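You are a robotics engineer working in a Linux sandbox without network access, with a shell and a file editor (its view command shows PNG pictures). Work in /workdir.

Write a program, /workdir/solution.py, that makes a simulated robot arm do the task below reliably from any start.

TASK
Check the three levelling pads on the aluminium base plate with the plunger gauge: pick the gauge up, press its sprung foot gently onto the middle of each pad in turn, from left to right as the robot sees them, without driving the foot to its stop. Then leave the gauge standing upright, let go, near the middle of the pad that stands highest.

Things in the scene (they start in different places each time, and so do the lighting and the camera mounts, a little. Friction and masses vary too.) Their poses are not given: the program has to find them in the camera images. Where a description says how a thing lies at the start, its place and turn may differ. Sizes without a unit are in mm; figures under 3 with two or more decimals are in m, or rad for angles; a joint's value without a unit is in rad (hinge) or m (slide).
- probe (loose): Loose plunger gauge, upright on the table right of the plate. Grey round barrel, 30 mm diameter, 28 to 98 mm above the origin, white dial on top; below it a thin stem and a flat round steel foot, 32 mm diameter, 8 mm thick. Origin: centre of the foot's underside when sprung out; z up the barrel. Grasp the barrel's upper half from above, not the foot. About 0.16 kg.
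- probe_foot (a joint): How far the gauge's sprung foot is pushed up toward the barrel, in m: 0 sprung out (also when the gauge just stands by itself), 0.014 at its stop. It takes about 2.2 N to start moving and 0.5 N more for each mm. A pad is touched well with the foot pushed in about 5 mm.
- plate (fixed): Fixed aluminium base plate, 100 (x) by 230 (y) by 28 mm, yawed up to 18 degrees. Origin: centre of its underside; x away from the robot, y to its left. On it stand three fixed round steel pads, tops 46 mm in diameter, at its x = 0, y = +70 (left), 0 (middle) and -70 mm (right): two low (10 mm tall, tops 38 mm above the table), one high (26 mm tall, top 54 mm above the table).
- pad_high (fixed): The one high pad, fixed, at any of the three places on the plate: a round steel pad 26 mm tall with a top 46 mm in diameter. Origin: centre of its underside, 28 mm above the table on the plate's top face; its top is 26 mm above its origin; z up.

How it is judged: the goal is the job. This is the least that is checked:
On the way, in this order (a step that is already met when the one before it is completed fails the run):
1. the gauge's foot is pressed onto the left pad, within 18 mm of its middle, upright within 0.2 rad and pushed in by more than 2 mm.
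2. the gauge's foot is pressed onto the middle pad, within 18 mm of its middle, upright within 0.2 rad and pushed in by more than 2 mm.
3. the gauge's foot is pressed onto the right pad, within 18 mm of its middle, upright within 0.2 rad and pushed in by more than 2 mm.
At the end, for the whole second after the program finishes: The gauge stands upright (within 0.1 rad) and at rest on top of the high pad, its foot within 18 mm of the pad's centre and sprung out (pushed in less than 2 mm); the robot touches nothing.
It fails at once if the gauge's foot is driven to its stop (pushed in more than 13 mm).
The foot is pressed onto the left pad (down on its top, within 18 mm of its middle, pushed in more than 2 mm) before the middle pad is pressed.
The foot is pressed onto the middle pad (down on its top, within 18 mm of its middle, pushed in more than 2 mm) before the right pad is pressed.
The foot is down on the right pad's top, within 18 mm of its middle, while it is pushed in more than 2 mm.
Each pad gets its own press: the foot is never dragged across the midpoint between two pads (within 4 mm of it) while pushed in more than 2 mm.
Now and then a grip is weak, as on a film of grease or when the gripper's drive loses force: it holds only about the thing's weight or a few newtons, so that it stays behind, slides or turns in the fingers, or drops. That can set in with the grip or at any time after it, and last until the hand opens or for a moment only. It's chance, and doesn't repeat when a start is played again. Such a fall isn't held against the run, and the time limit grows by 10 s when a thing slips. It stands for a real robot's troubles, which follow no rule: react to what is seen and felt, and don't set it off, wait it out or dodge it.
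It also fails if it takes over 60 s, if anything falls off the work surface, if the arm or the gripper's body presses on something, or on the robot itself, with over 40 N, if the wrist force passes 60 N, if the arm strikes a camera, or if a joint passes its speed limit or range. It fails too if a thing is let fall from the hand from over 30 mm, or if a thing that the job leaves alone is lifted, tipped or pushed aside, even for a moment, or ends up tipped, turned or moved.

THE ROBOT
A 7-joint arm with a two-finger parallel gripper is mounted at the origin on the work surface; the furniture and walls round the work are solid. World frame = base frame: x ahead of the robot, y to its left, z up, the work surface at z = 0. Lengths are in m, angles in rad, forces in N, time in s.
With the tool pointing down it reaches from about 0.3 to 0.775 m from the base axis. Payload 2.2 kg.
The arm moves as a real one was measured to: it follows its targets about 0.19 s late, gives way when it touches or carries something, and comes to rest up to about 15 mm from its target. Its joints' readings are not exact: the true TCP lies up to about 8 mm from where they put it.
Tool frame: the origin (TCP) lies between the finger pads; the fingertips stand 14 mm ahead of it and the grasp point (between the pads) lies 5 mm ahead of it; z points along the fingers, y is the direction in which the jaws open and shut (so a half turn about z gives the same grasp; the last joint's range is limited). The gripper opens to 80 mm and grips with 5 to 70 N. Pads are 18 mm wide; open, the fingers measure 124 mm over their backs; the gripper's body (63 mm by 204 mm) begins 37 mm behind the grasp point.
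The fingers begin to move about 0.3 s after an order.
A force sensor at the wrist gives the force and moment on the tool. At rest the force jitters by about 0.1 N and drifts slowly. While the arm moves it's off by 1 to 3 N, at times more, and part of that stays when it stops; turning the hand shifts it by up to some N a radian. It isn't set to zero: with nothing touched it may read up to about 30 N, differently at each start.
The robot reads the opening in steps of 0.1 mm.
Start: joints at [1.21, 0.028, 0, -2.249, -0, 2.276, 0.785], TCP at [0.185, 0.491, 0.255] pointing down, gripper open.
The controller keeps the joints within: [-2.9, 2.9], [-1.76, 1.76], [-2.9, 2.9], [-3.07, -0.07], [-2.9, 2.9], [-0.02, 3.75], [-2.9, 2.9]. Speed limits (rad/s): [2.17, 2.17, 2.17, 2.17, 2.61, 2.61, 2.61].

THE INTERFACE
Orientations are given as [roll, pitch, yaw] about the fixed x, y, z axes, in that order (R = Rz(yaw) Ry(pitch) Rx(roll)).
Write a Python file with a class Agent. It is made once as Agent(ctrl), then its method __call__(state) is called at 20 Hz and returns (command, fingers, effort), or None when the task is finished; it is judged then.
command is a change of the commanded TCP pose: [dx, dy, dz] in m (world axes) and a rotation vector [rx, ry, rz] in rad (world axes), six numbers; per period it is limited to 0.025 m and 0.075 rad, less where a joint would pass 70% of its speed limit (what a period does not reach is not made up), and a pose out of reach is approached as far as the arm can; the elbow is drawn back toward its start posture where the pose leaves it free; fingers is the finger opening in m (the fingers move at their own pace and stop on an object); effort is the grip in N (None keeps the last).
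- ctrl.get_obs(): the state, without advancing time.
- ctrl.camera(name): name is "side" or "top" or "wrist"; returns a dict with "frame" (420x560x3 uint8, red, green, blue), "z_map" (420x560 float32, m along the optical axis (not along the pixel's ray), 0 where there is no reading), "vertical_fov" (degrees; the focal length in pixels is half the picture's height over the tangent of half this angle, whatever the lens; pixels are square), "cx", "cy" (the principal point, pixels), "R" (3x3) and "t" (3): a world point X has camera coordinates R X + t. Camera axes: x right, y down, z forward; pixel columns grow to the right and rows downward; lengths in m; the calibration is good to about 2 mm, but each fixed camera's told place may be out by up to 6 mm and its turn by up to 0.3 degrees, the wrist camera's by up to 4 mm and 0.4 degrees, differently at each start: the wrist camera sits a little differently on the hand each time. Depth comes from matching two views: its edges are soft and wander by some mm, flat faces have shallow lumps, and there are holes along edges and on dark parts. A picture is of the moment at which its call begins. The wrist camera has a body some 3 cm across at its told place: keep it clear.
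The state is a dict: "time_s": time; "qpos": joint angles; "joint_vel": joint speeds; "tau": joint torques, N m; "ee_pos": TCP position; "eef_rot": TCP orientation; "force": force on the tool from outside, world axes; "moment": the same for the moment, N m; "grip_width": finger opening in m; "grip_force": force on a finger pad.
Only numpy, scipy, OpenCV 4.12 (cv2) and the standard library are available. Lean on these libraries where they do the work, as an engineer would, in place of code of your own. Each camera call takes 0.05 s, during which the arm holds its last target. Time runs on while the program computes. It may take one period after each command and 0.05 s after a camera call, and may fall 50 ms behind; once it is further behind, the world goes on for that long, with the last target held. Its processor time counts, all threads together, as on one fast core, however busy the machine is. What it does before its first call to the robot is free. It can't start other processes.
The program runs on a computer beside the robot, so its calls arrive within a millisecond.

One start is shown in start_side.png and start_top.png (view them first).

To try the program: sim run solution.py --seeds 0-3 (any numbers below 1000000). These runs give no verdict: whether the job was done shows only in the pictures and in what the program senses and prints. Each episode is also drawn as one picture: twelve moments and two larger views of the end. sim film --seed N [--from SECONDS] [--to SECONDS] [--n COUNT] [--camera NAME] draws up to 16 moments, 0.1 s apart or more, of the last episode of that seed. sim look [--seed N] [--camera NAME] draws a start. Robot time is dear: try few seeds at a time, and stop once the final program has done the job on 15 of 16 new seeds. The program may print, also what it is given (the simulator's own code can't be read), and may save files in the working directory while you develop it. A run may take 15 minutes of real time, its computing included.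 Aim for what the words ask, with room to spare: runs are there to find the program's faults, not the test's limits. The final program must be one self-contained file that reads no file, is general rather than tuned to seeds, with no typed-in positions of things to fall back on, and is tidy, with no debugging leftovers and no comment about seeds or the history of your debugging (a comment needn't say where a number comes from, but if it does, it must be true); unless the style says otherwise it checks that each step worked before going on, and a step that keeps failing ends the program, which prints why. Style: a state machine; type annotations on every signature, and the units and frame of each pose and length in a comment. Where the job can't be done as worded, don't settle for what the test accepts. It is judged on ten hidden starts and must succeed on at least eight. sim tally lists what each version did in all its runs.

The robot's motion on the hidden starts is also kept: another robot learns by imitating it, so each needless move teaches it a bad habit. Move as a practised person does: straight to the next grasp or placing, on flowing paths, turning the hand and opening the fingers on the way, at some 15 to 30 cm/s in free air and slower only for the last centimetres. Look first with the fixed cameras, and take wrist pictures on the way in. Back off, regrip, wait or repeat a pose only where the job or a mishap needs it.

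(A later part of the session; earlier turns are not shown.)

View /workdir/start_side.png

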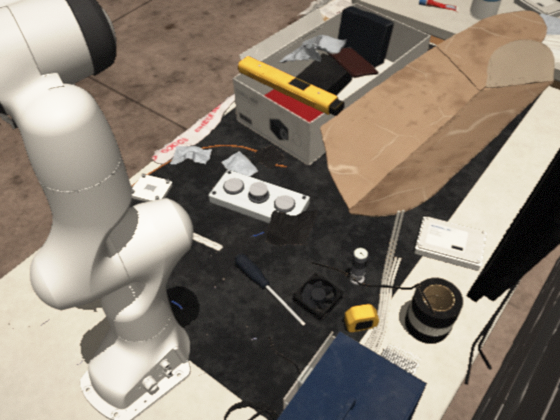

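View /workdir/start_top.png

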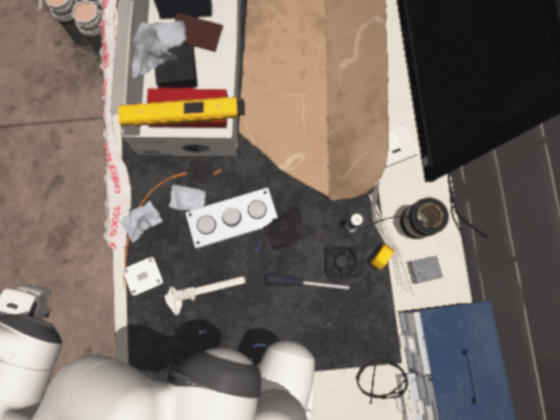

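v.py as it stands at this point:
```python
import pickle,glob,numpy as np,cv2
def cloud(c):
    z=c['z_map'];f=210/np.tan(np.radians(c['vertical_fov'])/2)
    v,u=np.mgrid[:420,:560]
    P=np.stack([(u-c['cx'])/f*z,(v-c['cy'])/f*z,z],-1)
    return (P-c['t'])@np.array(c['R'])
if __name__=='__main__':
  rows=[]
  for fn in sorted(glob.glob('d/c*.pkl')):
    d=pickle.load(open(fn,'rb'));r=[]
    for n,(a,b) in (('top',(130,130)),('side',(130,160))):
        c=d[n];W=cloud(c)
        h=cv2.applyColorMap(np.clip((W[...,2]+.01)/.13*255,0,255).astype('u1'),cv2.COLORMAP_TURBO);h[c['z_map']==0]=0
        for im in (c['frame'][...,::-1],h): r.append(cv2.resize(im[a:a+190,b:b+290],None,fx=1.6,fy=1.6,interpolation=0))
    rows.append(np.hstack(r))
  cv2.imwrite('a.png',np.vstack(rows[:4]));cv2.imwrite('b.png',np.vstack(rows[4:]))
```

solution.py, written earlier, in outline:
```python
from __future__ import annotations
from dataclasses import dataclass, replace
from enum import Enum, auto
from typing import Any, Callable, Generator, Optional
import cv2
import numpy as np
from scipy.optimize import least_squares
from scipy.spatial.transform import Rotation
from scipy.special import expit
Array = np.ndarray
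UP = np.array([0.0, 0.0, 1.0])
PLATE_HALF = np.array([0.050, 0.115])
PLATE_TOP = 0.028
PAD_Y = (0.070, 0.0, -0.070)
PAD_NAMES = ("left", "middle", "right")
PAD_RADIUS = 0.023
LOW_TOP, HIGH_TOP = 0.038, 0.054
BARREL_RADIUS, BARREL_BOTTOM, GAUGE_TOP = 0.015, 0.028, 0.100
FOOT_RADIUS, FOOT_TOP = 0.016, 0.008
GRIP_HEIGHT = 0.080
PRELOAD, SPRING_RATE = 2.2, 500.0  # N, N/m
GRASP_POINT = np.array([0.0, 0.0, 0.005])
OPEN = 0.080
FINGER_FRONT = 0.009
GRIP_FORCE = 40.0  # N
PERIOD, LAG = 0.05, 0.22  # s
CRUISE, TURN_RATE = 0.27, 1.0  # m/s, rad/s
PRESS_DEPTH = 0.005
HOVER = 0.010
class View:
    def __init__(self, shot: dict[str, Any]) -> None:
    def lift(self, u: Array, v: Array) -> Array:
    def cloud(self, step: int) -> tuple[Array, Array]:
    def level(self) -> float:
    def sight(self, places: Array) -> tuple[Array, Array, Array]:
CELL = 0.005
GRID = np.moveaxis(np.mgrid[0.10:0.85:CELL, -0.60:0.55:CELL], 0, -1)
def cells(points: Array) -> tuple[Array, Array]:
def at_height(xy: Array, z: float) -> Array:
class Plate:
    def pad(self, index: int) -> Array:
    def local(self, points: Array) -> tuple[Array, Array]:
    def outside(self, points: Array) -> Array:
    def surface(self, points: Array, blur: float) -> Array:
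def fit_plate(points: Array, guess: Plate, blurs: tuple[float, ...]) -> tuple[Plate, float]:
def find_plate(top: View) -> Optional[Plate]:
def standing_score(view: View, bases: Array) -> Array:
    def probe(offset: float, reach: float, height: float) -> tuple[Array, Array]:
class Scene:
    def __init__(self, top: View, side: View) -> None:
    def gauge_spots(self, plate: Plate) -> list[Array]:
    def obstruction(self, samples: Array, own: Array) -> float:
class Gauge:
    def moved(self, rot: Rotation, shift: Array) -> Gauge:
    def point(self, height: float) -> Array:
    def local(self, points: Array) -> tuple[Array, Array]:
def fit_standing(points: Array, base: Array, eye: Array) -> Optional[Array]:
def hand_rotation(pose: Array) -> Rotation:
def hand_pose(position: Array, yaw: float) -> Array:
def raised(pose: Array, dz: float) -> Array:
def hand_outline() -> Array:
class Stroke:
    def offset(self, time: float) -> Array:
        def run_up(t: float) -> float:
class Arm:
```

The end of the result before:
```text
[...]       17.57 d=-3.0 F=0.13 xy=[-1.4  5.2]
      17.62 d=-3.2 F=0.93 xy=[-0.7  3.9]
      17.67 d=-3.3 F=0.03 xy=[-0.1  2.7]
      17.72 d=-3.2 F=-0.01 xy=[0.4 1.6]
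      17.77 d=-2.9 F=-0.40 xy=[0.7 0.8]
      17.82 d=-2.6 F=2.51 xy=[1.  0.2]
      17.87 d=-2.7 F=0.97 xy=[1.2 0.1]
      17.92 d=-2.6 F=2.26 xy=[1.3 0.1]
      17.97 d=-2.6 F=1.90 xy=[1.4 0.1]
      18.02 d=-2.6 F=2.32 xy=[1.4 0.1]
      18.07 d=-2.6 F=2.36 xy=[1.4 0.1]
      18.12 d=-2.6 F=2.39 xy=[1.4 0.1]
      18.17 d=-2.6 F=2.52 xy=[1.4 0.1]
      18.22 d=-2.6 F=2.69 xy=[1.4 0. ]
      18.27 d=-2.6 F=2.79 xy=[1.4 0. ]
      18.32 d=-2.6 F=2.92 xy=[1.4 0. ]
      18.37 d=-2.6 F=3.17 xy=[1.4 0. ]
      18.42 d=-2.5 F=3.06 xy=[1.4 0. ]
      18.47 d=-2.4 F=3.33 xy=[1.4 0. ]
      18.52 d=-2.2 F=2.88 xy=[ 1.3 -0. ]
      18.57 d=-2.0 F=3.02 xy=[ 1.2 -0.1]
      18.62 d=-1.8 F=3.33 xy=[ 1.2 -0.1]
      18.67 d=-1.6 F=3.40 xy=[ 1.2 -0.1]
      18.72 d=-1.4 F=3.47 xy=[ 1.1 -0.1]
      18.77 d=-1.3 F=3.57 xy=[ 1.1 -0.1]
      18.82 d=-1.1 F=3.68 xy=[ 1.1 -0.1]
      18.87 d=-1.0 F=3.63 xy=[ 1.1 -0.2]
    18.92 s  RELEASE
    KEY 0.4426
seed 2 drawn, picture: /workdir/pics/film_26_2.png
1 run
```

```bash
cd /workdir; cat > w.py <<'E'
import sys
from v import *
d=pickle.load(open(f'd/r{sys.argv[1]}.pkl','rb'))
P=[p for p in d['pics'] if p[0]=='wrist']
t0,t1=(float(sys.argv[2]),float(sys.argv[3])) if len(sys.argv)>2 else (0.3,99)
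P=[p for p in P if t0<=p[1]['time_s']<=t1][:16]
ims=[]
for n,st,c in P:
    im=c['frame'][...,::-1].copy();cv2.putText(im,'%.2f'%st['time_s'],(5,25),0,.8,(0,255,255),2);ims.append(im)
while len(ims)%4: ims.append(ims[0]*0)
cv2.imwrite('a.png',cv2.resize(np.vstack([np.hstack(ims[i:i+4]) for i in range(0,len(ims),4)]),None,fx=.85,fy=.85))
E
cat > l.py <<'E'
import sys,pickle,numpy as np
np.set_printoptions(linewidth=200,suppress=True)
d=pickle.load(open(f'd/r{sys.argv[1]}.pkl','rb'))
for l in d['log'][::int(sys.argv[4]) if len(sys.argv)>4 else 1]:
    if float(sys.argv[2])<=l['time_s']<=float(sys.argv[3]):
        print('%.2f'%l['time_s'],(l['ee_pos']*1000).round(1),'err',((l['ee_pos']-l['ref'][:3])*1000).round(1),'trim',(l['trim'][:3]*1000).round(1),'F',(l['force']-d['log'][0]['force']).round(1),'g %.1f %.0f'%(l['grip_width']*1000,l['grip_force']))
E
python3 w.py 2; python3 l.py 2 2.8 17.5 2
```

View /workdir/a.png

View /workdir/pics/film_26_2.png

```text
2.82 [340.8 -15.9 174.3] err [  2.9 -11.2  -0.9] trim [-2.4  1.2  1.4] F [-1.7  1.3 -1.8] g 80.0 0
2.92 [339.7 -42.6 170.7] err [-0.3 -9.3 -0.5] trim [-2.4  1.3  1.4] F [-1.3  3.4 -0.2] g 80.0 0
3.02 [338.8 -69.3 167.7] err [-2.6 -7.   0.6] trim [-2.3  1.5  1.4] F [-0.   1.7  0. ] g 80.0 0
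3.17 [ 338.2 -106.7  163.9] err [-4.5 -1.1  2.6] trim [-2.2  1.5  1.3] F [0.1 0.8 0.3] g 80.0 0
3.27 [ 338.2 -124.4  161.8] err [-4.8  4.7  3.8] trim [-1.8  1.2  1. ] F [-0.9  1.6 -0.5] g 80.0 0
3.37 [ 338.3 -138.7  159.8] err [-4.6  5.6  3.8] trim [-1.1  0.4  0.4] F [-1.1  0.6  0.3] g 80.0 0
3.47 [ 339.4 -145.6  158.1] err [-3.6  5.1  3.1] trim [-0.5 -0.4 -0.1] F [-1.5  2.1  0.5] g 80.0 0
3.57 [ 341.9 -148.8  155.1] err [-2.3  4.1  2.1] trim [-0.3 -0.8 -0.3] F [-0.7  3.1  0.6] g 80.0 0
3.67 [ 345.4 -151.7  149.9] err [-2.1  4.3  1.6] trim [-0.2 -1.1 -0.4] F [-1.1  1.4  1. ] g 80.0 0
3.77 [ 350.2 -155.   142. ] err [-2.9  6.2  1.8] trim [-0.  -1.4 -0.5] F [-1.6  3.3  0.3] g 80.0 0
3.87 [ 355.6 -159.3  133.2] err [-4.5  8.5  3.4] trim [ 0.2 -1.7 -0.6] F [-0.9  2.7  1. ] g 80.0 0
3.97 [ 362.9 -165.5  125.9] err [-4.8  9.3  6.9] trim [ 0.5 -2.2 -1. ] F [-0.6  2.8 -0.1] g 80.0 0
4.12 [ 376.  -174.8  114.8] err [-2.6 10.1 11.8] trim [ 0.7 -3.  -1.8] F [-0.7  1.6  0.8] g 80.0 0
4.22 [ 381.3 -179.5  106.3] err [-3.  10.6 11.5] trim [ 1.2 -4.4 -3.1] F [-0.3  2.7  0.2] g 80.0 0
4.32 [ 384.6 -183.9   98.4] err [-3.5  9.   8.4] trim [ 1.9 -6.1 -4.8] F [ 0.1  2.5 -0.1] g 80.0 0
4.47 [ 386.7 -188.9   90.8] err [-4.1  4.   2.6] trim [ 2.8 -7.3 -5.8] F [-0.8  3.2 -0.1] g 80.0 0
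4.57 [ 387.2 -191.1   88.6] err [-3.7  1.8  0.3] trim [ 3.6 -7.8 -6. ] F [-0.2  2.7 -0.1] g 80.0 0
4.67 [ 388.2 -192.1   87.6] err [-2.8  0.7 -0.6] trim [ 4.3 -8.  -5.9] F [-0.4  2.6  0.6] g 80.0 0
4.77 [ 389.5 -192.8   87. ] err [-1.8 -0.3 -1.3] trim [ 4.7 -8.  -5.6] F [-0.2  2.7  0. ] g 80.0 0
4.87 [ 390.8 -193.2   86.3] err [-1.  -1.1 -2.1] trim [ 5.  -7.8 -5.2] F [-0.4  2.4  0. ] g 80.0 0
4.97 [ 391.6 -193.5   85.6] err [-0.1 -1.4 -2.9] trim [ 5.1 -7.5 -4.6] F [-0.9  2.2  0. ] g 80.0 0
5.07 [ 392.2 -193.7   84.8] err [ 0.4 -1.6 -3.7] trim [ 5.  -7.2 -3.9] F [-0.7  2.4 -0.3] g 73.8 0
5.17 [ 392.5 -194.1   84.1] err [ 0.7 -2.  -4.4] trim [ 4.9 -6.8 -2.9] F [-0.7  2.2 -0.2] g 64.2 0
5.27 [ 392.5 -194.6   83.6] err [ 0.7 -2.4 -4.8] trim [ 4.7 -6.3 -1.9] F [-0.6  2.4  0. ] g 54.4 0
5.37 [ 392.6 -194.9   83.8] err [ 0.9 -2.7 -4.6] trim [ 4.5 -5.7 -0.9] F [-0.9  2.7 -0.2] g 44.4 0
5.47 [ 393.2 -194.9   84.7] err [ 1.4 -2.8 -3.8] trim [ 4.3 -5.1  0. ] F [-0.9  2.4 -0. ] g 34.4 0
5.57 [ 394.  -194.6   85.8] err [ 2.3 -2.5 -2.7] trim [ 3.8 -4.5  0.7] F [-0.9  2.8 -1.3] g 29.3 40
5.67 [ 394.4 -194.4   86.2] err [ 2.7 -2.3 -2.3] trim [ 3.2 -4.   1.2] F [-0.6  2.4 -1.9] g 29.3 40
5.77 [ 394.8 -194.4   86.8] err [ 3.  -2.3 -1.7] trim [ 2.8 -3.6  1.5] F [-0.6  2.1 -1.6] g 29.3 40
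5.87 [ 395.3 -195.2   89.2] err [ 3.6 -3.  -0.6] trim [ 2.4 -3.4  1.6] F [-1.   1.4 -2.3] g 29.3 40
5.97 [ 396.8 -196.2   95.3] err [ 5.1 -4.  -0.4] trim [ 2.2 -3.2  1.6] F [-1.5  2.7 -2.4] g 29.3 40
6.07 [ 398.6 -195.5  106.1] err [ 6.9 -3.4 -1.4] trim [ 2.  -3.   1.6] F [-1.8  2.6 -1.7] g 29.3 40
6.17 [ 399.9 -194.3  122.1] err [ 8.2 -2.2 -2.6] trim [ 1.7 -3.   1.7] F [-0.5  2.7 -1.8] g 29.3 40
6.27 [ 399.9 -193.8  141.6] err [ 8.1 -1.6 -2.8] trim [ 1.4 -2.9  1.8] F [-0.5  0.2 -1.8] g 29.3 40
6.37 [ 399.6 -192.2  161.5] err [ 7.8 -0.3 -2.1] trim [ 1.  -2.9  1.9] F [-1.   3.8 -1.2] g 29.3 40
6.47 [ 401.1 -186.6  178.4] err [ 7.9  1.6 -0.3] trim [ 0.7 -2.9  2. ] F [-0.3  2.4 -0.1] g 29.3 40
6.57 [ 405.4 -173.9  189.8] err [8.7 3.9 2. ] trim [ 0.5 -3.   1.9] F [ 0.4  0.9 -1.1] g 29.3 40
6.67 [ 411.8 -153.5  194.8] err [8.8 6.  3.4] trim [ 0.3 -3.1  1.9] F [-1.9  0.7 -2.1] g 29.3 40
6.77 [ 419.  -128.8  195.4] err [7.8 7.  3.5] trim [ 0.2 -3.2  1.8] F [ 1.4  2.9 -2. ] g 29.3 40
6.87 [ 426.1 -101.9  195.6] err [6.  8.4 3.7] trim [ 0.  -3.3  1.8] F [1.  2.6 0. ] g 29.3 40
6.97 [431.8 -75.  196. ] err [2.9 9.8 4.1] trim [-0.  -3.5  1.7] F [-0.2  2.4 -1.5] g 29.3 40
7.07 [436.9 -49.  196.2] err [-0.8 10.2  4.4] trim [-0.  -3.6  1.6] F [-1.2  3.4 -1.5] g 29.3 40
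7.17 [443.5 -24.1 196.9] err [-3.1  9.6  5.1] trim [ 0.  -3.8  1.5] F [ 0.4  2.8 -1.1] g 29.3 40
7.27 [451.3   0.3 197.7] err [-4.1  8.6  5.9] trim [ 0.1 -3.9  1.4] F [-0.6  0.9  0.4] g 29.3 40
7.37 [459.6  24.8 198.3] err [-4.6  7.6  6.4] trim [ 0.2 -4.   1.3] F [-1.6  2.6 -1.3] g 29.3 40
7.47 [468.1  49.6 198.6] err [-4.9  6.8  6.8] trim [ 0.3 -4.2  1.2] F [ 0.1  1.8 -1.4] g 29.3 40
7.57 [476.7  74.5 198.9] err [-5.2  6.2  7. ] trim [ 0.4 -4.3  1.1] F [ 0.3  2.3 -0.6] g 29.3 40
7.67 [485.2  99.6 199.1] err [-5.5  5.8  7.2] trim [ 0.4 -4.4  0.9] F [ 0.4  2.5 -1.1] g 29.3 40
7.82 [497.9 137.2 199.3] err [-6.   5.2  7.4] trim [ 0.6 -4.5  0.8] F [-1.7  3.1 -0.5] g 29.3 40
7.92 [505.  158.2 198.6] err [-7.8  0.6  6.8] trim [ 0.7 -4.5  0.7] F [-1.4  1.6 -1.5] g 29.3 40
8.02 [513.2 179.4 198.9] err [-8.6 -3.3  7. ] trim [ 0.9 -4.5  0.5] F [-1.2  1.7 -0.7] g 29.3 40
8.12 [523.8 204.4 200.6] err [-8.3 -0.8  8.3] trim [ 1.1 -4.4  0.3] F [0.5 2.5 0.6] g 29.3 40
8.22 [533.8 228.6 201.6] err [-8.8  2.1  8.6] trim [ 1.4 -4.5 -0. ] F [-1.   2.4 -1.2] g 29.3 40
8.32 [541.7 248.5 200.3] err [-8.9  1.9  7.2] trim [ 2.  -4.6 -0.5] F [-0.3  3.9 -0.9] g 29.3 40
8.47 [549.2 265.3 192.2] err [-8.   0.1  3. ] trim [ 2.5 -4.7 -0.8] F [ 0.9  2.4 -1.2] g 29.3 40
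8.57 [550.5 267.6 182.8] err [-7.9 -1.2  2.5] trim [ 3.  -4.6 -0.9] F [ 0.4  2.6 -1.3] g 29.3 40
8.67 [549.8 266.6 168.8] err [-8.4 -2.7  2. ] trim [ 3.5 -4.5 -1.1] F [ 0.1  3.1 -1.6] g 29.3 40
8.77 [549.6 265.6 153.7] err [-7.7 -4.2  1.3] trim [ 4.4 -4.  -1.2] F [-0.4  2.3 -2.6] g 29.3 40
8.92 [549.9 265.2 137. ] err [-6.7 -5.   0. ] trim [ 5.7 -3.1 -1.3] F [-0.8  2.4 -2.9] g 29.3 40
9.02 [550.8 265.8 132.7] err [-5.8 -4.3 -0.5] trim [ 7.  -2.1 -1.2] F [-1.1  2.2 -2.2] g 29.3 40
9.12 [552.2 267.  132.7] err [-4.3 -3.2 -0.1] trim [ 8.  -1.4 -1.2] F [-0.4  2.2 -1.6] g 29.3 40
9.22 [553.6 268.6 134.3] err [-2.6 -1.9  1.5] trim [ 8.7 -0.9 -1.4] F [-0.2  2.4 -2.4] g 29.3 40
9.32 [554.6 270.1 135.5] err [-1.2 -0.8  2.8] trim [ 9.  -0.7 -1.9] F [-0.5  2.3 -1.5] g 29.3 40
9.42 [555.1 271.  135.6] err [-0.5 -0.   3.3] trim [ 9.1 -0.6 -2.6] F [-0.8  2.6 -1.3] g 29.3 40
9.52 [555.4 271.3 134.3] err [-0.2  0.3  3.1] trim [ 9.2 -0.7 -3.3] F [-0.8  2.  -1.7] g 29.3 40
9.62 [555.7 271.3 131.8] err [0.  0.3 2.4] trim [ 9.2 -0.8 -3.8] F [-0.7  2.2 -1.7] g 29.3 40
9.72 [555.8 271.2 128.5] err [0.2 0.2 1.5] trim [ 9.2 -0.8 -4.2] F [ 0.   2.1 -1.3] g 29.3 40
9.82 [555.9 270.9 125. ] err [ 0.3 -0.1  0.5] trim [ 9.1 -0.8 -4.3] F [-0.7  1.9 -2.3] g 29.3 40
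9.92 [556.  270.9 122.6] err [ 0.4 -0.1  0.5] trim [ 9.1 -0.8 -4.4] F [-1.4  1.9  1.2] g 29.3 40
10.02 [556.3 271.1 122.6] err [0.6 0.1 2.7] trim [ 8.9 -0.8 -4.8] F [-1.4  2.3  1.9] g 29.3 40
10.12 [556.6 271.2 122.9] err [1.  0.2 4.4] trim [ 8.7 -0.8 -5.7] F [-1.1  2.1  1.4] g 29.3 40
10.22 [556.6 271.3 122.9] err [1.  0.2 5. ] trim [ 8.5 -0.9 -6.8] F [-1.2  2.2  1.5] g 29.3 40
10.32 [556.6 271.3 122.7] err [0.9 0.3 4.9] trim [ 8.3 -0.9 -7.9] F [-1.1  2.2  1.4] g 29.3 40
10.42 [556.6 271.3 122.2] err [0.9 0.3 4.4] trim [ 8.1 -1.  -8.9] F [-1.4  2.3  2. ] g 29.3 40
10.52 [556.6 271.4 121.5] err [0.9 0.3 3.7] trim [ 7.9 -1.1 -9.7] F [-1.2  2.5  2.1] g 29.3 40
10.62 [556.5 271.4 120.9] err [0.9 0.4 3.1] trim [  7.7  -1.2 -10.4] F [-1.2  2.4  2.4] g 29.3 40
10.72 [556.5 271.4 120.4] err [0.9 0.4 2.6] trim [  7.5  -1.2 -11. ] F [-1.1  2.7  2.8] g 29.3 40
10.82 [556.5 271.4 120.1] err [0.9 0.4 2.3] trim [  7.3  -1.3 -11.6] F [-1.2  2.3  3.1] g 29.3 40
10.92 [556.5 271.4 119.8] err [0.9 0.4 2.1] trim [  7.1  -1.4 -12. ] F [-1.3  2.4  3.3] g 29.3 40
11.07 [556.5 271.4 119.5] err [0.9 0.4 1.7] trim [  6.9  -1.5 -12.3] F [-1.4  2.4  3.3] g 29.3 40
11.17 [556.8 271.5 119.8] err [1.2 0.5 1.9] trim [  6.9  -1.5 -12.5] F [-2.   2.2  2.7] g 29.3 40
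11.27 [558.9 272.1 122.9] err [ 3.3  1.  -0.3] trim [  6.7  -1.6 -12.5] F [-1.4  2.5  0.6] g 29.3 40
11.42 [562.6 270.7 132.3] err [  7.   -0.  -13.5] trim [  6.4  -1.6 -12.2] F [ 0.   2.9 -0.9] g 29.3 40
11.52 [564.3 265.4 137.1] err [ 10.1   2.7 -16.3] trim [  6.2  -1.7 -12. ] F [ 0.2  4.3 -1.5] g 29.3 40
11.62 [561.9 248.7 137.1] err [ 11.8   7.9 -16.1] trim [  5.8  -2.  -11.7] F [ 0.3  4.6 -2.3] g 29.3 40
11.72 [561.7 229.5 136.8] err [ 16.3  13.1 -13.3] trim [  4.9  -3.  -10.7] F [ 5.8 15.9 -2.6] g 29.6 41
11.82 [563.2 226.4 139.9] err [20.3 22.3 -8.8] trim [ 3.2 -4.7 -9. ] F [ 5.3 12.1 -1.6] g 29.4 41
11.92 [559.6 221.4 140.4] err [16.9 18.5 -8.2] trim [ 1.4 -6.4 -7.2] F [0.1 3.8 1.7] g 29.3 40
12.02 [555.3 212.8 140.3] err [12.6  9.9 -8.3] trim [-0.3 -8.2 -5.5] F [-0.7  2.6  1.1] g 29.3 40
12.12 [551.6 206.3 140.4] err [ 8.9  3.4 -7.7] trim [-2.  -9.2 -3.8] F [-0.4  2.3 -0.1] g 29.3 40
12.22 [549.  203.  140.4] err [ 6.3  0.1 -6.7] trim [-3.5 -9.3 -2.4] F [0.4 2.2 0.4] g 29.3 40
12.32 [547.2 201.8 140.3] err [ 4.5 -1.1 -4.9] trim [-4.5 -9.2 -1.3] F [0.1 2.6 0.8] g 29.3 40
12.42 [545.9 201.4 140.3] err [ 3.2 -1.6 -2.6] trim [-5.2 -8.9 -0.6] F [-0.1  3.   1.4] g 29.3 40
12.52 [544.9 201.  140. ] err [ 2.2 -1.9 -0.4] trim [-5.7 -8.5 -0.5] F [0.3 2.3 1.1] g 29.3 40
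12.62 [544.1 200.7 139.3] err [ 1.4 -2.2  1.4] trim [-6.  -8.  -0.7] F [0.2 2.4 1.7] g 29.3 40
12.72 [543.4 200.4 138.7] err [ 0.7 -2.5  2.9] trim [-6.2 -7.5 -1.2] F [0.3 2.6 2.2] g 29.3 40
12.82 [543.  200.3 138.3] err [ 0.3 -2.6  3.9] trim [-6.3 -7.  -2. ] F [0.1 3.  2.2] g 29.3 40
12.92 [542.8 200.3 138.1] err [ 0.1 -2.6  4.4] trim [-6.3 -6.4 -3. ] F [-0.   2.8  2.2] g 29.3 40
13.02 [542.5 200.3 138. ] err [-0.2 -2.6  4.3] trim [-6.3 -5.8 -3.9] F [0.2 2.6 2.4] g 29.3 40
13.12 [542.2 200.4 137.8] err [-0.5 -2.5  4.1] trim [-6.2 -5.3 -4.8] F [0.4 2.5 2.4] g 29.3 40
13.22 [541.9 200.5 137.5] err [-0.8 -2.4  3.9] trim [-6.  -4.7 -5.7] F [0.2 2.2 2.4] g 29.3 40
13.32 [541.6 200.6 137.3] err [-1.1 -2.3  3.7] trim [-5.8 -4.2 -6.5] F [0.4 2.4 2.6] g 29.3 40
13.42 [541.3 200.7 137.1] err [-1.4 -2.2  3.5] trim [-5.5 -3.7 -7.3] F [0.2 2.  2.8] g 29.3 40
13.52 [541.  200.8 136.9] err [-1.7 -2.1  3.3] trim [-5.1 -3.3 -8. ] F [0.2 2.  2.8] g 29.3 40
13.62 [540.8 200.9 136.8] err [-1.9 -2.   3.2] trim [-4.7 -2.8 -8.7] F [0.3 1.7 3. ] g 29.3 40
13.77 [540.6 201.1 136.7] err [-2.1 -1.8  3. ] trim [-4.4 -2.5 -9.3] F [0.3 1.9 2.7] g 29.3 40
13.87 [540.6 201.2 136.8] err [-2.1 -1.8  3.1] trim [-4.1 -2.3 -9.6] F [-0.1  1.5  2.1] g 29.3 40
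13.97 [541.3 201.5 139. ] err [-1.4 -1.4  0.2] trim [-3.9 -2.1 -9.8] F [-1.2  2.1  1.8] g 29.3 40
14.07 [541.7 200.9 142. ] err [-0.9 -1.8 -7.4] trim [-3.9 -2.  -9.6] F [ 0.3  3.6 -0.9] g 29.3 40
14.22 [537.6 184.1 140.4] err [ -2.1  -2.3 -13.3] trim [-3.8 -2.  -9.3] F [-1.8  3.1 -2. ] g 29.3 40
14.32 [535.8 164.7 138.2] err [  0.6   3.7 -12.2] trim [-3.8 -2.1 -8.9] F [0.8 3.8 1.3] g 29.3 40
14.42 [533.5 145.7 132.9] err [ 2.   5.2 -7.6] trim [-4.1 -2.9 -7.8] F [ 0.1  0.7 -1.7] g 29.3 40
14.52 [529.6 133.2 126.2] err [-1.  -0.5 -7. ] trim [-4.1 -3.1 -6.3] F [-1.2  0.6 -3.1] g 29.3 40
14.62 [527.8 129.9 123.6] err [-3.3 -3.2 -8.6] trim [-3.4 -2.4 -4.6] F [-1.1  2.1  1.1] g 29.3 40
14.72 [528.2 130.6 124.8] err [-3.  -2.4 -7.3] trim [-2.7 -1.9 -2.9] F [-0.3  2.6 -1.6] g 29.3 40
14.82 [528.8 131.5 125.8] err [-2.4 -1.5 -6.4] trim [-2.2 -1.5 -1.4] F [-0.9  2.5 -1.8] g 29.3 40
14.92 [529.4 132.4 126.4] err [-1.8 -0.6 -5.4] trim [-1.8 -1.3 -0.2] F [-1.   2.5 -1.6] g 29.3 40
15.02 [529.9 132.9 126.6] err [-1.3 -0.1 -4. ] trim [-1.5 -1.3  0.7] F [-0.8  2.4 -1.5] g 29.3 40
15.12 [530.2 133.1 126.6] err [-1.   0.1 -2.2] trim [-1.3 -1.3  1.2] F [-0.9  2.7 -1.4] g 29.3 40
15.22 [530.1 133.1 126.2] err [-1.2  0.1 -0.3] trim [-1.  -1.3  1.4] F [-0.6  2.7 -1.8] g 29.3 40
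15.32 [529.6 132.9 125.5] err [-1.6 -0.   1.6] trim [-0.7 -1.3  1.1] F [-0.8  2.6 -1.2] g 29.3 40
15.42 [529.  132.8 124.8] err [-2.2 -0.2  3.3] trim [-0.3 -1.3  0.5] F [-0.3  2.4 -1.4] g 29.3 40
15.52 [528.6 132.7 124.2] err [-2.6 -0.3  4.8] trim [ 0.3 -1.2 -0.4] F [-1.1  2.2  0.9] g 29.3 40
15.62 [528.7 132.7 124.3] err [-2.5 -0.3  6.3] trim [ 0.8 -1.1 -1.7] F [-0.9  2.4  0.1] g 29.3 40
15.72 [528.8 132.7 124.2] err [-2.5 -0.3  6.9] trim [ 1.3 -1.1 -3.2] F [-0.9  2.2  0.9] g 29.3 40
15.82 [528.8 132.7 124.2] err [-2.4 -0.3  7. ] trim [ 1.9 -1.  -4.8] F [-1.1  2.3  1.6] g 29.3 40
15.92 [528.9 132.7 123.8] err [-2.4 -0.3  6.6] trim [ 2.4 -1.  -6.2] F [-1.2  2.8  1.7] g 29.3 40
16.02 [528.9 132.7 123. ] err [-2.3 -0.3  5.8] trim [ 2.9 -0.9 -7.6] F [-1.   2.1  2.3] g 29.3 40
16.12 [528.9 132.7 122. ] err [-2.3 -0.2  4.8] trim [ 3.4 -0.9 -8.7] F [-1.5  2.7  2.4] g 29.3 40
16.22 [528.9 132.8 121.1] err [-2.3 -0.2  3.9] trim [ 3.9 -0.8 -9.6] F [-1.1  2.5  2.9] g 29.3 40
16.32 [528.9 132.8 120.5] err [-2.3 -0.2  3.3] trim [  4.4  -0.8 -10.4] F [-1.   2.6  3.2] g 29.3 40
16.42 [528.9 132.8 120.1] err [-2.3 -0.1  2.9] trim [  5.   -0.7 -11. ] F [-1.   2.6  3.3] g 29.3 40
16.57 [529.  132.9 119.6] err [-2.2 -0.1  2.4] trim [  5.3  -0.7 -11.4] F [-1.2  2.2  3.6] g 29.3 40
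16.67 [529.6 133.  119.9] err [-1.6  0.   2.7] trim [  5.5  -0.7 -11.6] F [-1.9  2.1  2.2] g 29.3 39
16.77 [532.6 133.8 123.2] err [1.4 0.8 0.5] trim [  5.5  -0.8 -11.7] F [-2.   1.5  1.2] g 29.3 40
16.92 [536.6 137.1 132.4] err [  5.3   3.8 -12.9] trim [  5.3  -0.9 -11.5] F [-0.1  0.9  0. ] g 29.3 40
17.02 [538.1 144.3 137.6] err [  5.4   3.1 -15.3] trim [  5.1  -1.  -11.3] F [ 0.6  0.6 -1.2] g 29.3 40
17.12 [539.3 161.8 141.7] err [  2.5  -1.4 -11. ] trim [  5.   -0.9 -10.9] F [-0.8  2.6 -1.9] g 29.3 40
17.22 [540.4 186.6 144.1] err [-1.2 -1.4 -5.3] trim [  5.1  -0.7 -10.2] F [-0.9  4.6 -1.7] g 29.3 40
17.32 [540.5 204.  143.5] err [-3.7  3.3 -4.3] trim [ 5.8 -1.2 -9.3] F [-0.2  5.3 -0.5] g 29.3 40
17.42 [541.  209.4 141.7] err [-3.6  7.4 -6.1] trim [ 6.6 -2.6 -8.1] F [-0.8  3.8 -1.8] g 29.3 40
```

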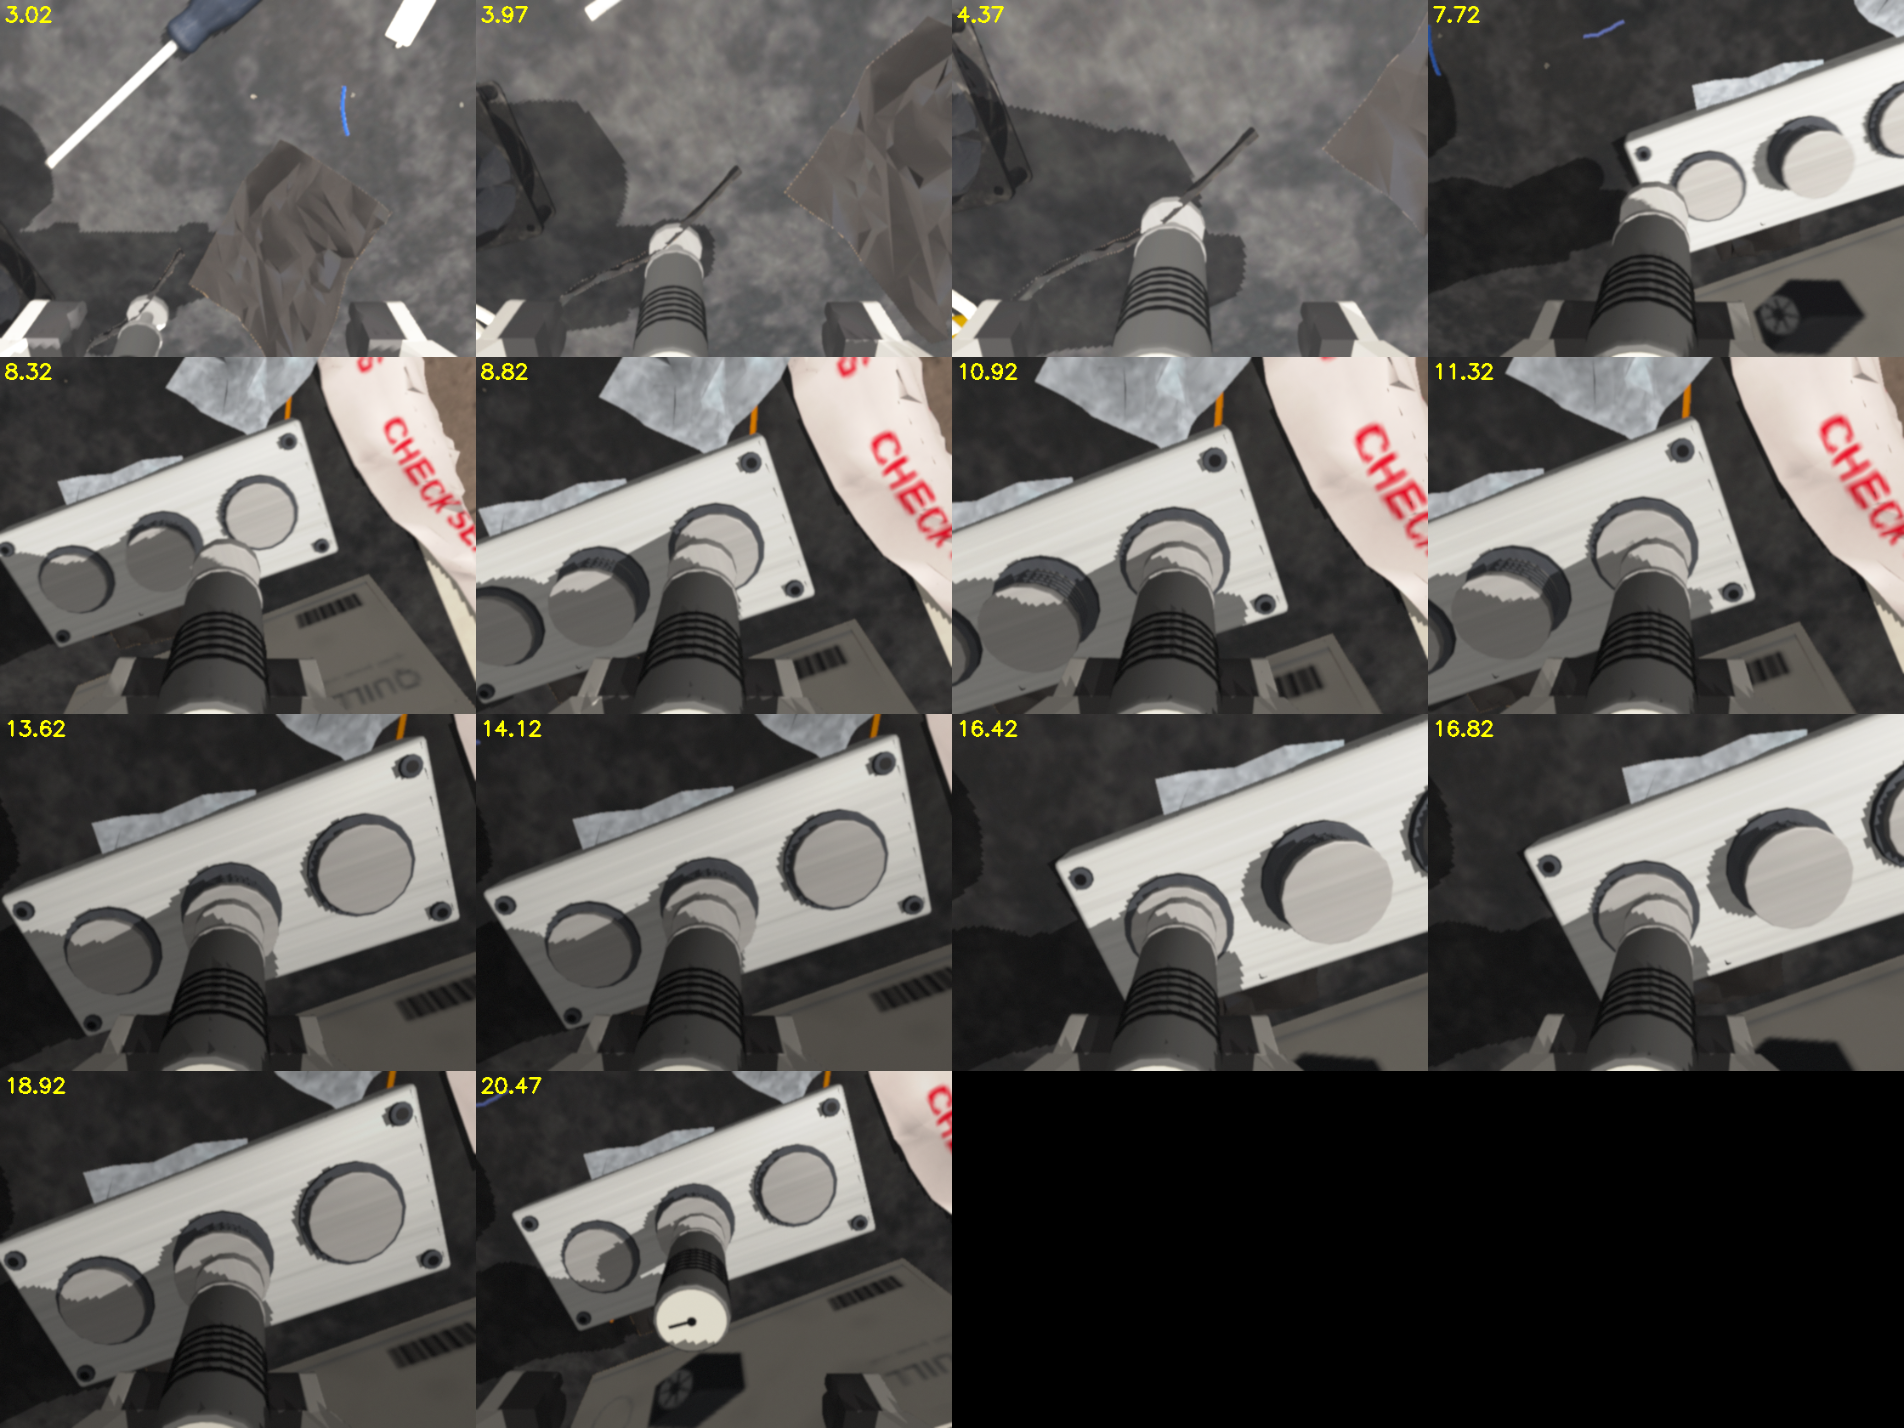

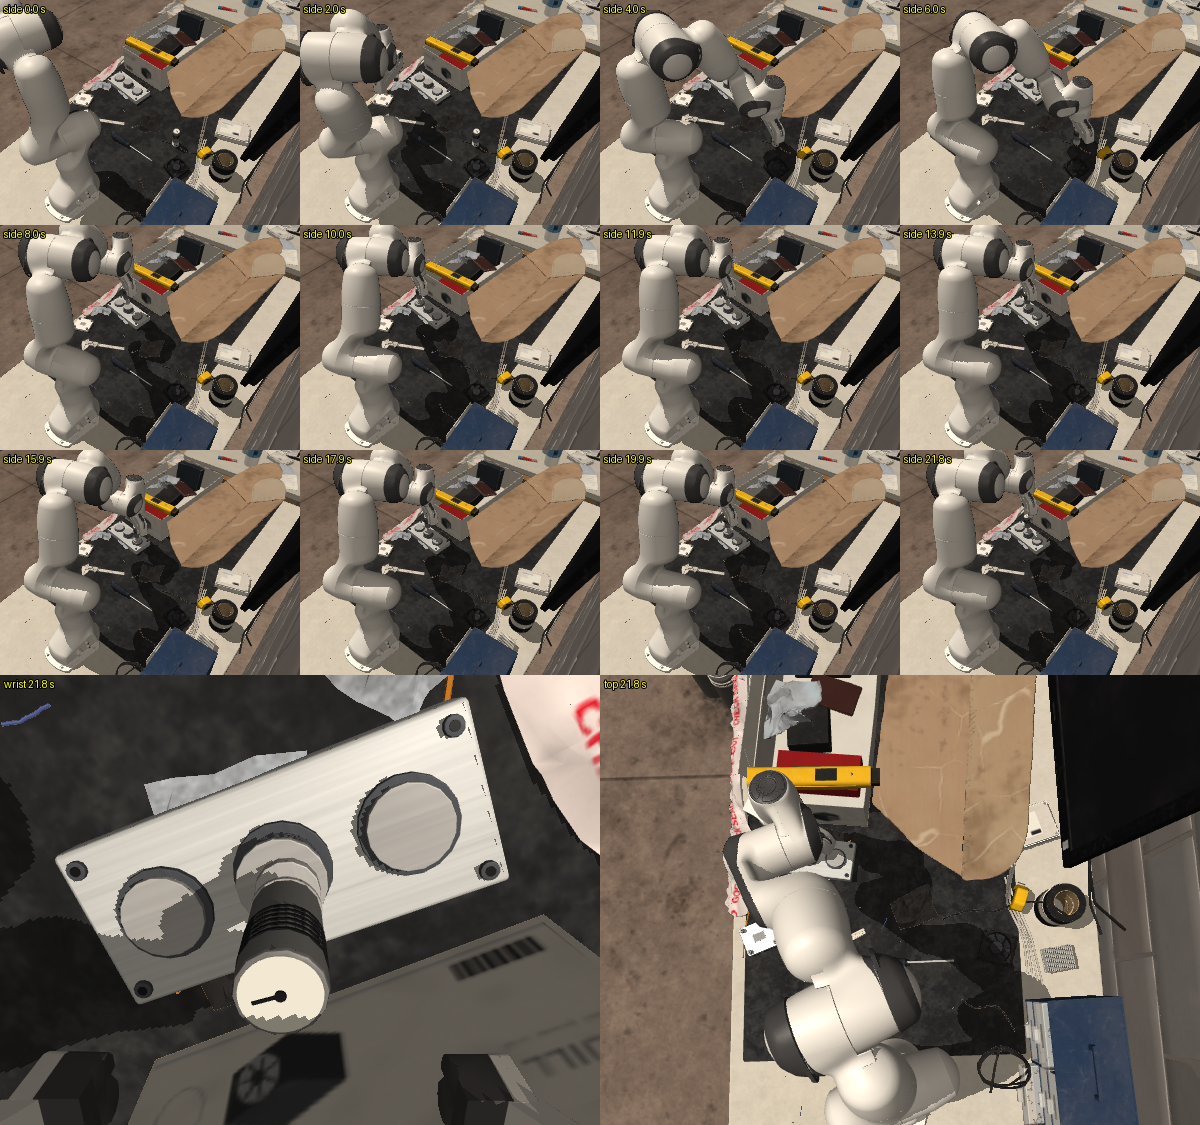

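```bash
cd /workdir; cat > an.py <<'E'
import sys,pickle,numpy as np,cv2
from solution import *
np.set_printoptions(linewidth=220,suppress=True)
d=pickle.load(open(f'd/r{sys.argv[1]}.pkl','rb'))
rows=[]
for n,st,c in d['pics'][4:]:
    v=View(c);R=Rotation.from_euler('xyz',st['eef_rot']);v.eye=v.eye-R.apply(d['mount'])
    W=v.cloud(2)[0];T=R.inv().apply(W-st['ee_pos'])
    if st['time_s']<4: continue
    m=(np.hypot(T[:,0],T[:,1])<.024)&(T[:,2]>.016)&(T[:,2]<.05);B=T[m]
    if len(B)<50: continue
    f=least_squares(lambda p:np.hypot(B[:,0]-p[0]-p[2]*B[:,2],B[:,1]-p[1]-p[3]*B[:,2])-.015,[0,0,0,0],loss='cauchy',f_scale=.001)
    p=f.x;zs=np.arange(-.02,.09,.00025)
    X=np.c_[p[0]+p[2]*zs+.015,p[1]+p[3]*zs,zs];Q,gap,g=v.sight(R.apply(X)+st['ee_pos'])
    rows.append(np.repeat(g[None],20,0))
    ft=T[(np.hypot(T[:,0]-p[0]-p[2]*.075,T[:,1]-p[1]-p[3]*.075)<.0135)&(T[:,2]>.062)&(T[:,2]<.1)]
    pl,sh=fit_plate(W[::6],Plate(*d['plate']),(.003,.001))
    mins=[round(zs[i]*1000,1) for i in range(4,len(g)-4) if g[i]==g[i-4:i+5].min() and g[i]<.7*g[i-4:i+5].max() and g[i]<g[i-1]]
    print('%.2f'%st['time_s'],(p*1000).round(1),'rms %.2f'%(f.fun.std()*1e3),len(ft),np.percentile(ft[:,2]*1e3,[25,50,75]).round(1) if len(ft) else '',mins,'tcp above plate0 %.1f'%((st['ee_pos'][2]-pl.pose[3])*1e3),'floor %.1f'%((st['ee_pos'][2]-v.level())*1e3), (R.apply([0,0,1])).round(3))
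cv2.imwrite('a.png',cv2.resize(np.vstack(rows),None,fx=3,fy=2,interpolation=0))
E
python3 an.py 2
```

View /workdir/a.png

```text
4.37 [ -8.1  -2.  -22.   -0.5] rms 0.39 272 [85.3 85.7 86.2] [np.float64(11.0), np.float64(15.3), np.float64(19.0), np.float64(23.0), np.float64(27.3), np.float64(31.3)] tcp above plate0 93.3 floor 91.8 [-0.01  -0.005 -1.   ]
7.72 [ 2.8 -0.2 -9.5 16.5] rms 0.58 300 [75.2 75.8 76.3] [np.float64(1.0), np.float64(5.3), np.float64(9.3), np.float64(13.0), np.float64(17.0), np.float64(21.0)] tcp above plate0 196.8 floor 195.2 [ 0.035 -0.004 -0.999]
8.32 [  2.8  -0.2 -10.9  12.4] rms 0.71 301 [75.4 75.9 76.4] [np.float64(1.0), np.float64(5.0), np.float64(9.3), np.float64(13.0), np.float64(16.8), np.float64(21.0)] tcp above plate0 197.3 floor 196.5 [ 0.022  0.021 -1.   ]
8.82 [ 2.7 -0.2 -8.9 12.1] rms 0.73 318 [75.2 75.9 76.4] [np.float64(1.5), np.float64(5.3), np.float64(9.5), np.float64(13.0), np.float64(17.3), np.float64(21.0)] tcp above plate0 144.1 floor 143.6 [-0.016  0.007 -1.   ]
10.92 [ 2.7 -0.2 -5.  11.9] rms 0.70 240 [71.4 71.9 72.4] [np.float64(-16.0), np.float64(1.0), np.float64(4.8), np.float64(9.0), np.float64(13.0), np.float64(17.3), np.float64(21.0)] tcp above plate0 117.2 floor 116.6 [ 0.004 -0.004 -1.   ]
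11.32 [  2.9  -0.2 -14.1  14.8] rms 0.66 287 [75.3 75.8 76.3] [np.float64(-16.0), np.float64(0.8), np.float64(5.0), np.float64(9.3), np.float64(12.8), np.float64(16.8), np.float64(21.0)] tcp above plate0 123.2 floor 122.6 [ 0.016  0.    -1.   ]
13.62 [  2.9  -0.5 -16.9  41.4] rms 0.65 224 [72.2 72.8 73.5] [np.float64(1.3), np.float64(5.3), np.float64(9.3), np.float64(13.5), np.float64(17.5), np.float64(21.3), np.float64(53.5)] tcp above plate0 134.6 floor 133.6 [-0.007 -0.006 -1.   ]
14.12 [  3.   -0.4 -10.1  39.1] rms 0.71 286 [75.4 76.  76.6] [np.float64(1.0), np.float64(5.3), np.float64(9.0), np.float64(13.0), np.float64(17.0), np.float64(21.3)] tcp above plate0 140.0 floor 138.9 [-0.002  0.001 -1.   ]
16.42 [ 2.9 -0.2 -5.2 34.7] rms 0.90 231 [71.2 71.9 72.4] [np.float64(-16.0), np.float64(1.3), np.float64(5.3), np.float64(9.0), np.float64(13.3), np.float64(17.3), np.float64(21.3)] tcp above plate0 118.2 floor 116.6 [ 0.003  0.005 -1.   ]
16.82 [  3.   -0.3 -10.1  35.6] rms 0.71 293 [75.5 76.1 76.5] [np.float64(1.0), np.float64(5.0), np.float64(9.5), np.float64(13.0), np.float64(17.0), np.float64(21.3)] tcp above plate0 124.2 floor 122.4 [ 0.015  0.008 -1.   ]
18.92 [ 2.9 -0.3 -9.6 35.6] rms 0.59 270 [73.8 74.4 74.9] [np.float64(1.0), np.float64(1.5), np.float64(5.0), np.float64(9.3), np.float64(13.3), np.float64(17.5), np.float64(21.3), np.float64(54.3)] tcp above plate0 136.4 floor 135.4 [ 0.001  0.001 -1.   ]
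20.47 [  -17.3    51.1   492.4 -1119.6] rms 4.61 0  [np.float64(9.3), np.float64(33.0), np.float64(55.3)] tcp above plate0 194.1 floor 192.6 [ 0.005  0.001 -1.   ]
```

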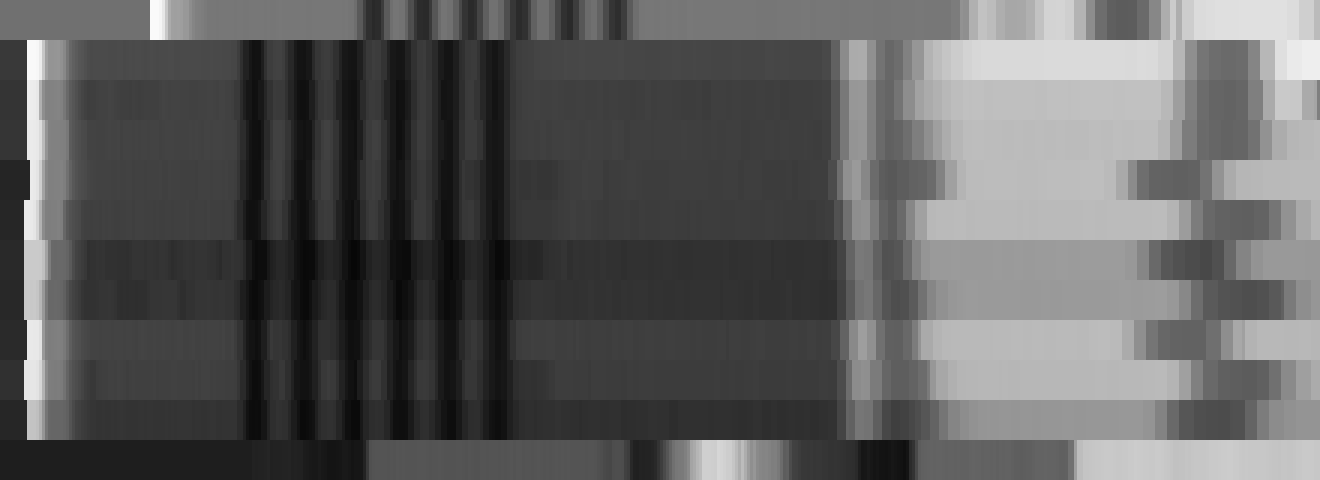

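```bash
cd /workdir; cat > idn.py <<'E'
import pickle,numpy as np
from scipy.optimize import least_squares
log,_=pickle.load(open('d/probe.pkl','rb'))
t=np.array([l['time_s'] for l in log]);c=np.array([l['cmd'] for l in log]);p=np.array([l['ee_pos'] for l in log])
tt=np.arange(0,t[-1],.005)
def sim(v,ax):
    dl,w,z,fr,b=v
    u=np.interp(tt-dl,t,c[:,ax]);x=u[0];xd=0;o=[]
    for k in u:
        xd+=.005*(w*w*(k+b-x-fr*np.tanh(xd/.01))-2*z*w*xd);x+=.005*xd;o.append(x)
    return np.interp(t,tt,o)
for ax in range(3):
    m=(t<4.8)|(t>7.5)
    r=least_squares(lambda v:(sim(v,ax)-p[:,ax])[m],[.03,12,1,.002,0],x_scale=[.01,1,.1,.001,.001],diff_step=1e-3)
    print(ax,r.x.round(4),r.fun.std())
E
python3 idn.py
```

```text
0 [ 1.27300e-01  1.69418e+01  9.95000e-01 -1.30000e-03  6.40000e-03] 0.004561214610371984
1 [9.63000e-02 1.21258e+01 5.94800e-01 3.20000e-03 3.00000e-04] 0.0015673661409440084
2 [6.1600e-02 8.1088e+00 5.5180e-01 4.7000e-03 1.2000e-03] 0.003088193520782959
```

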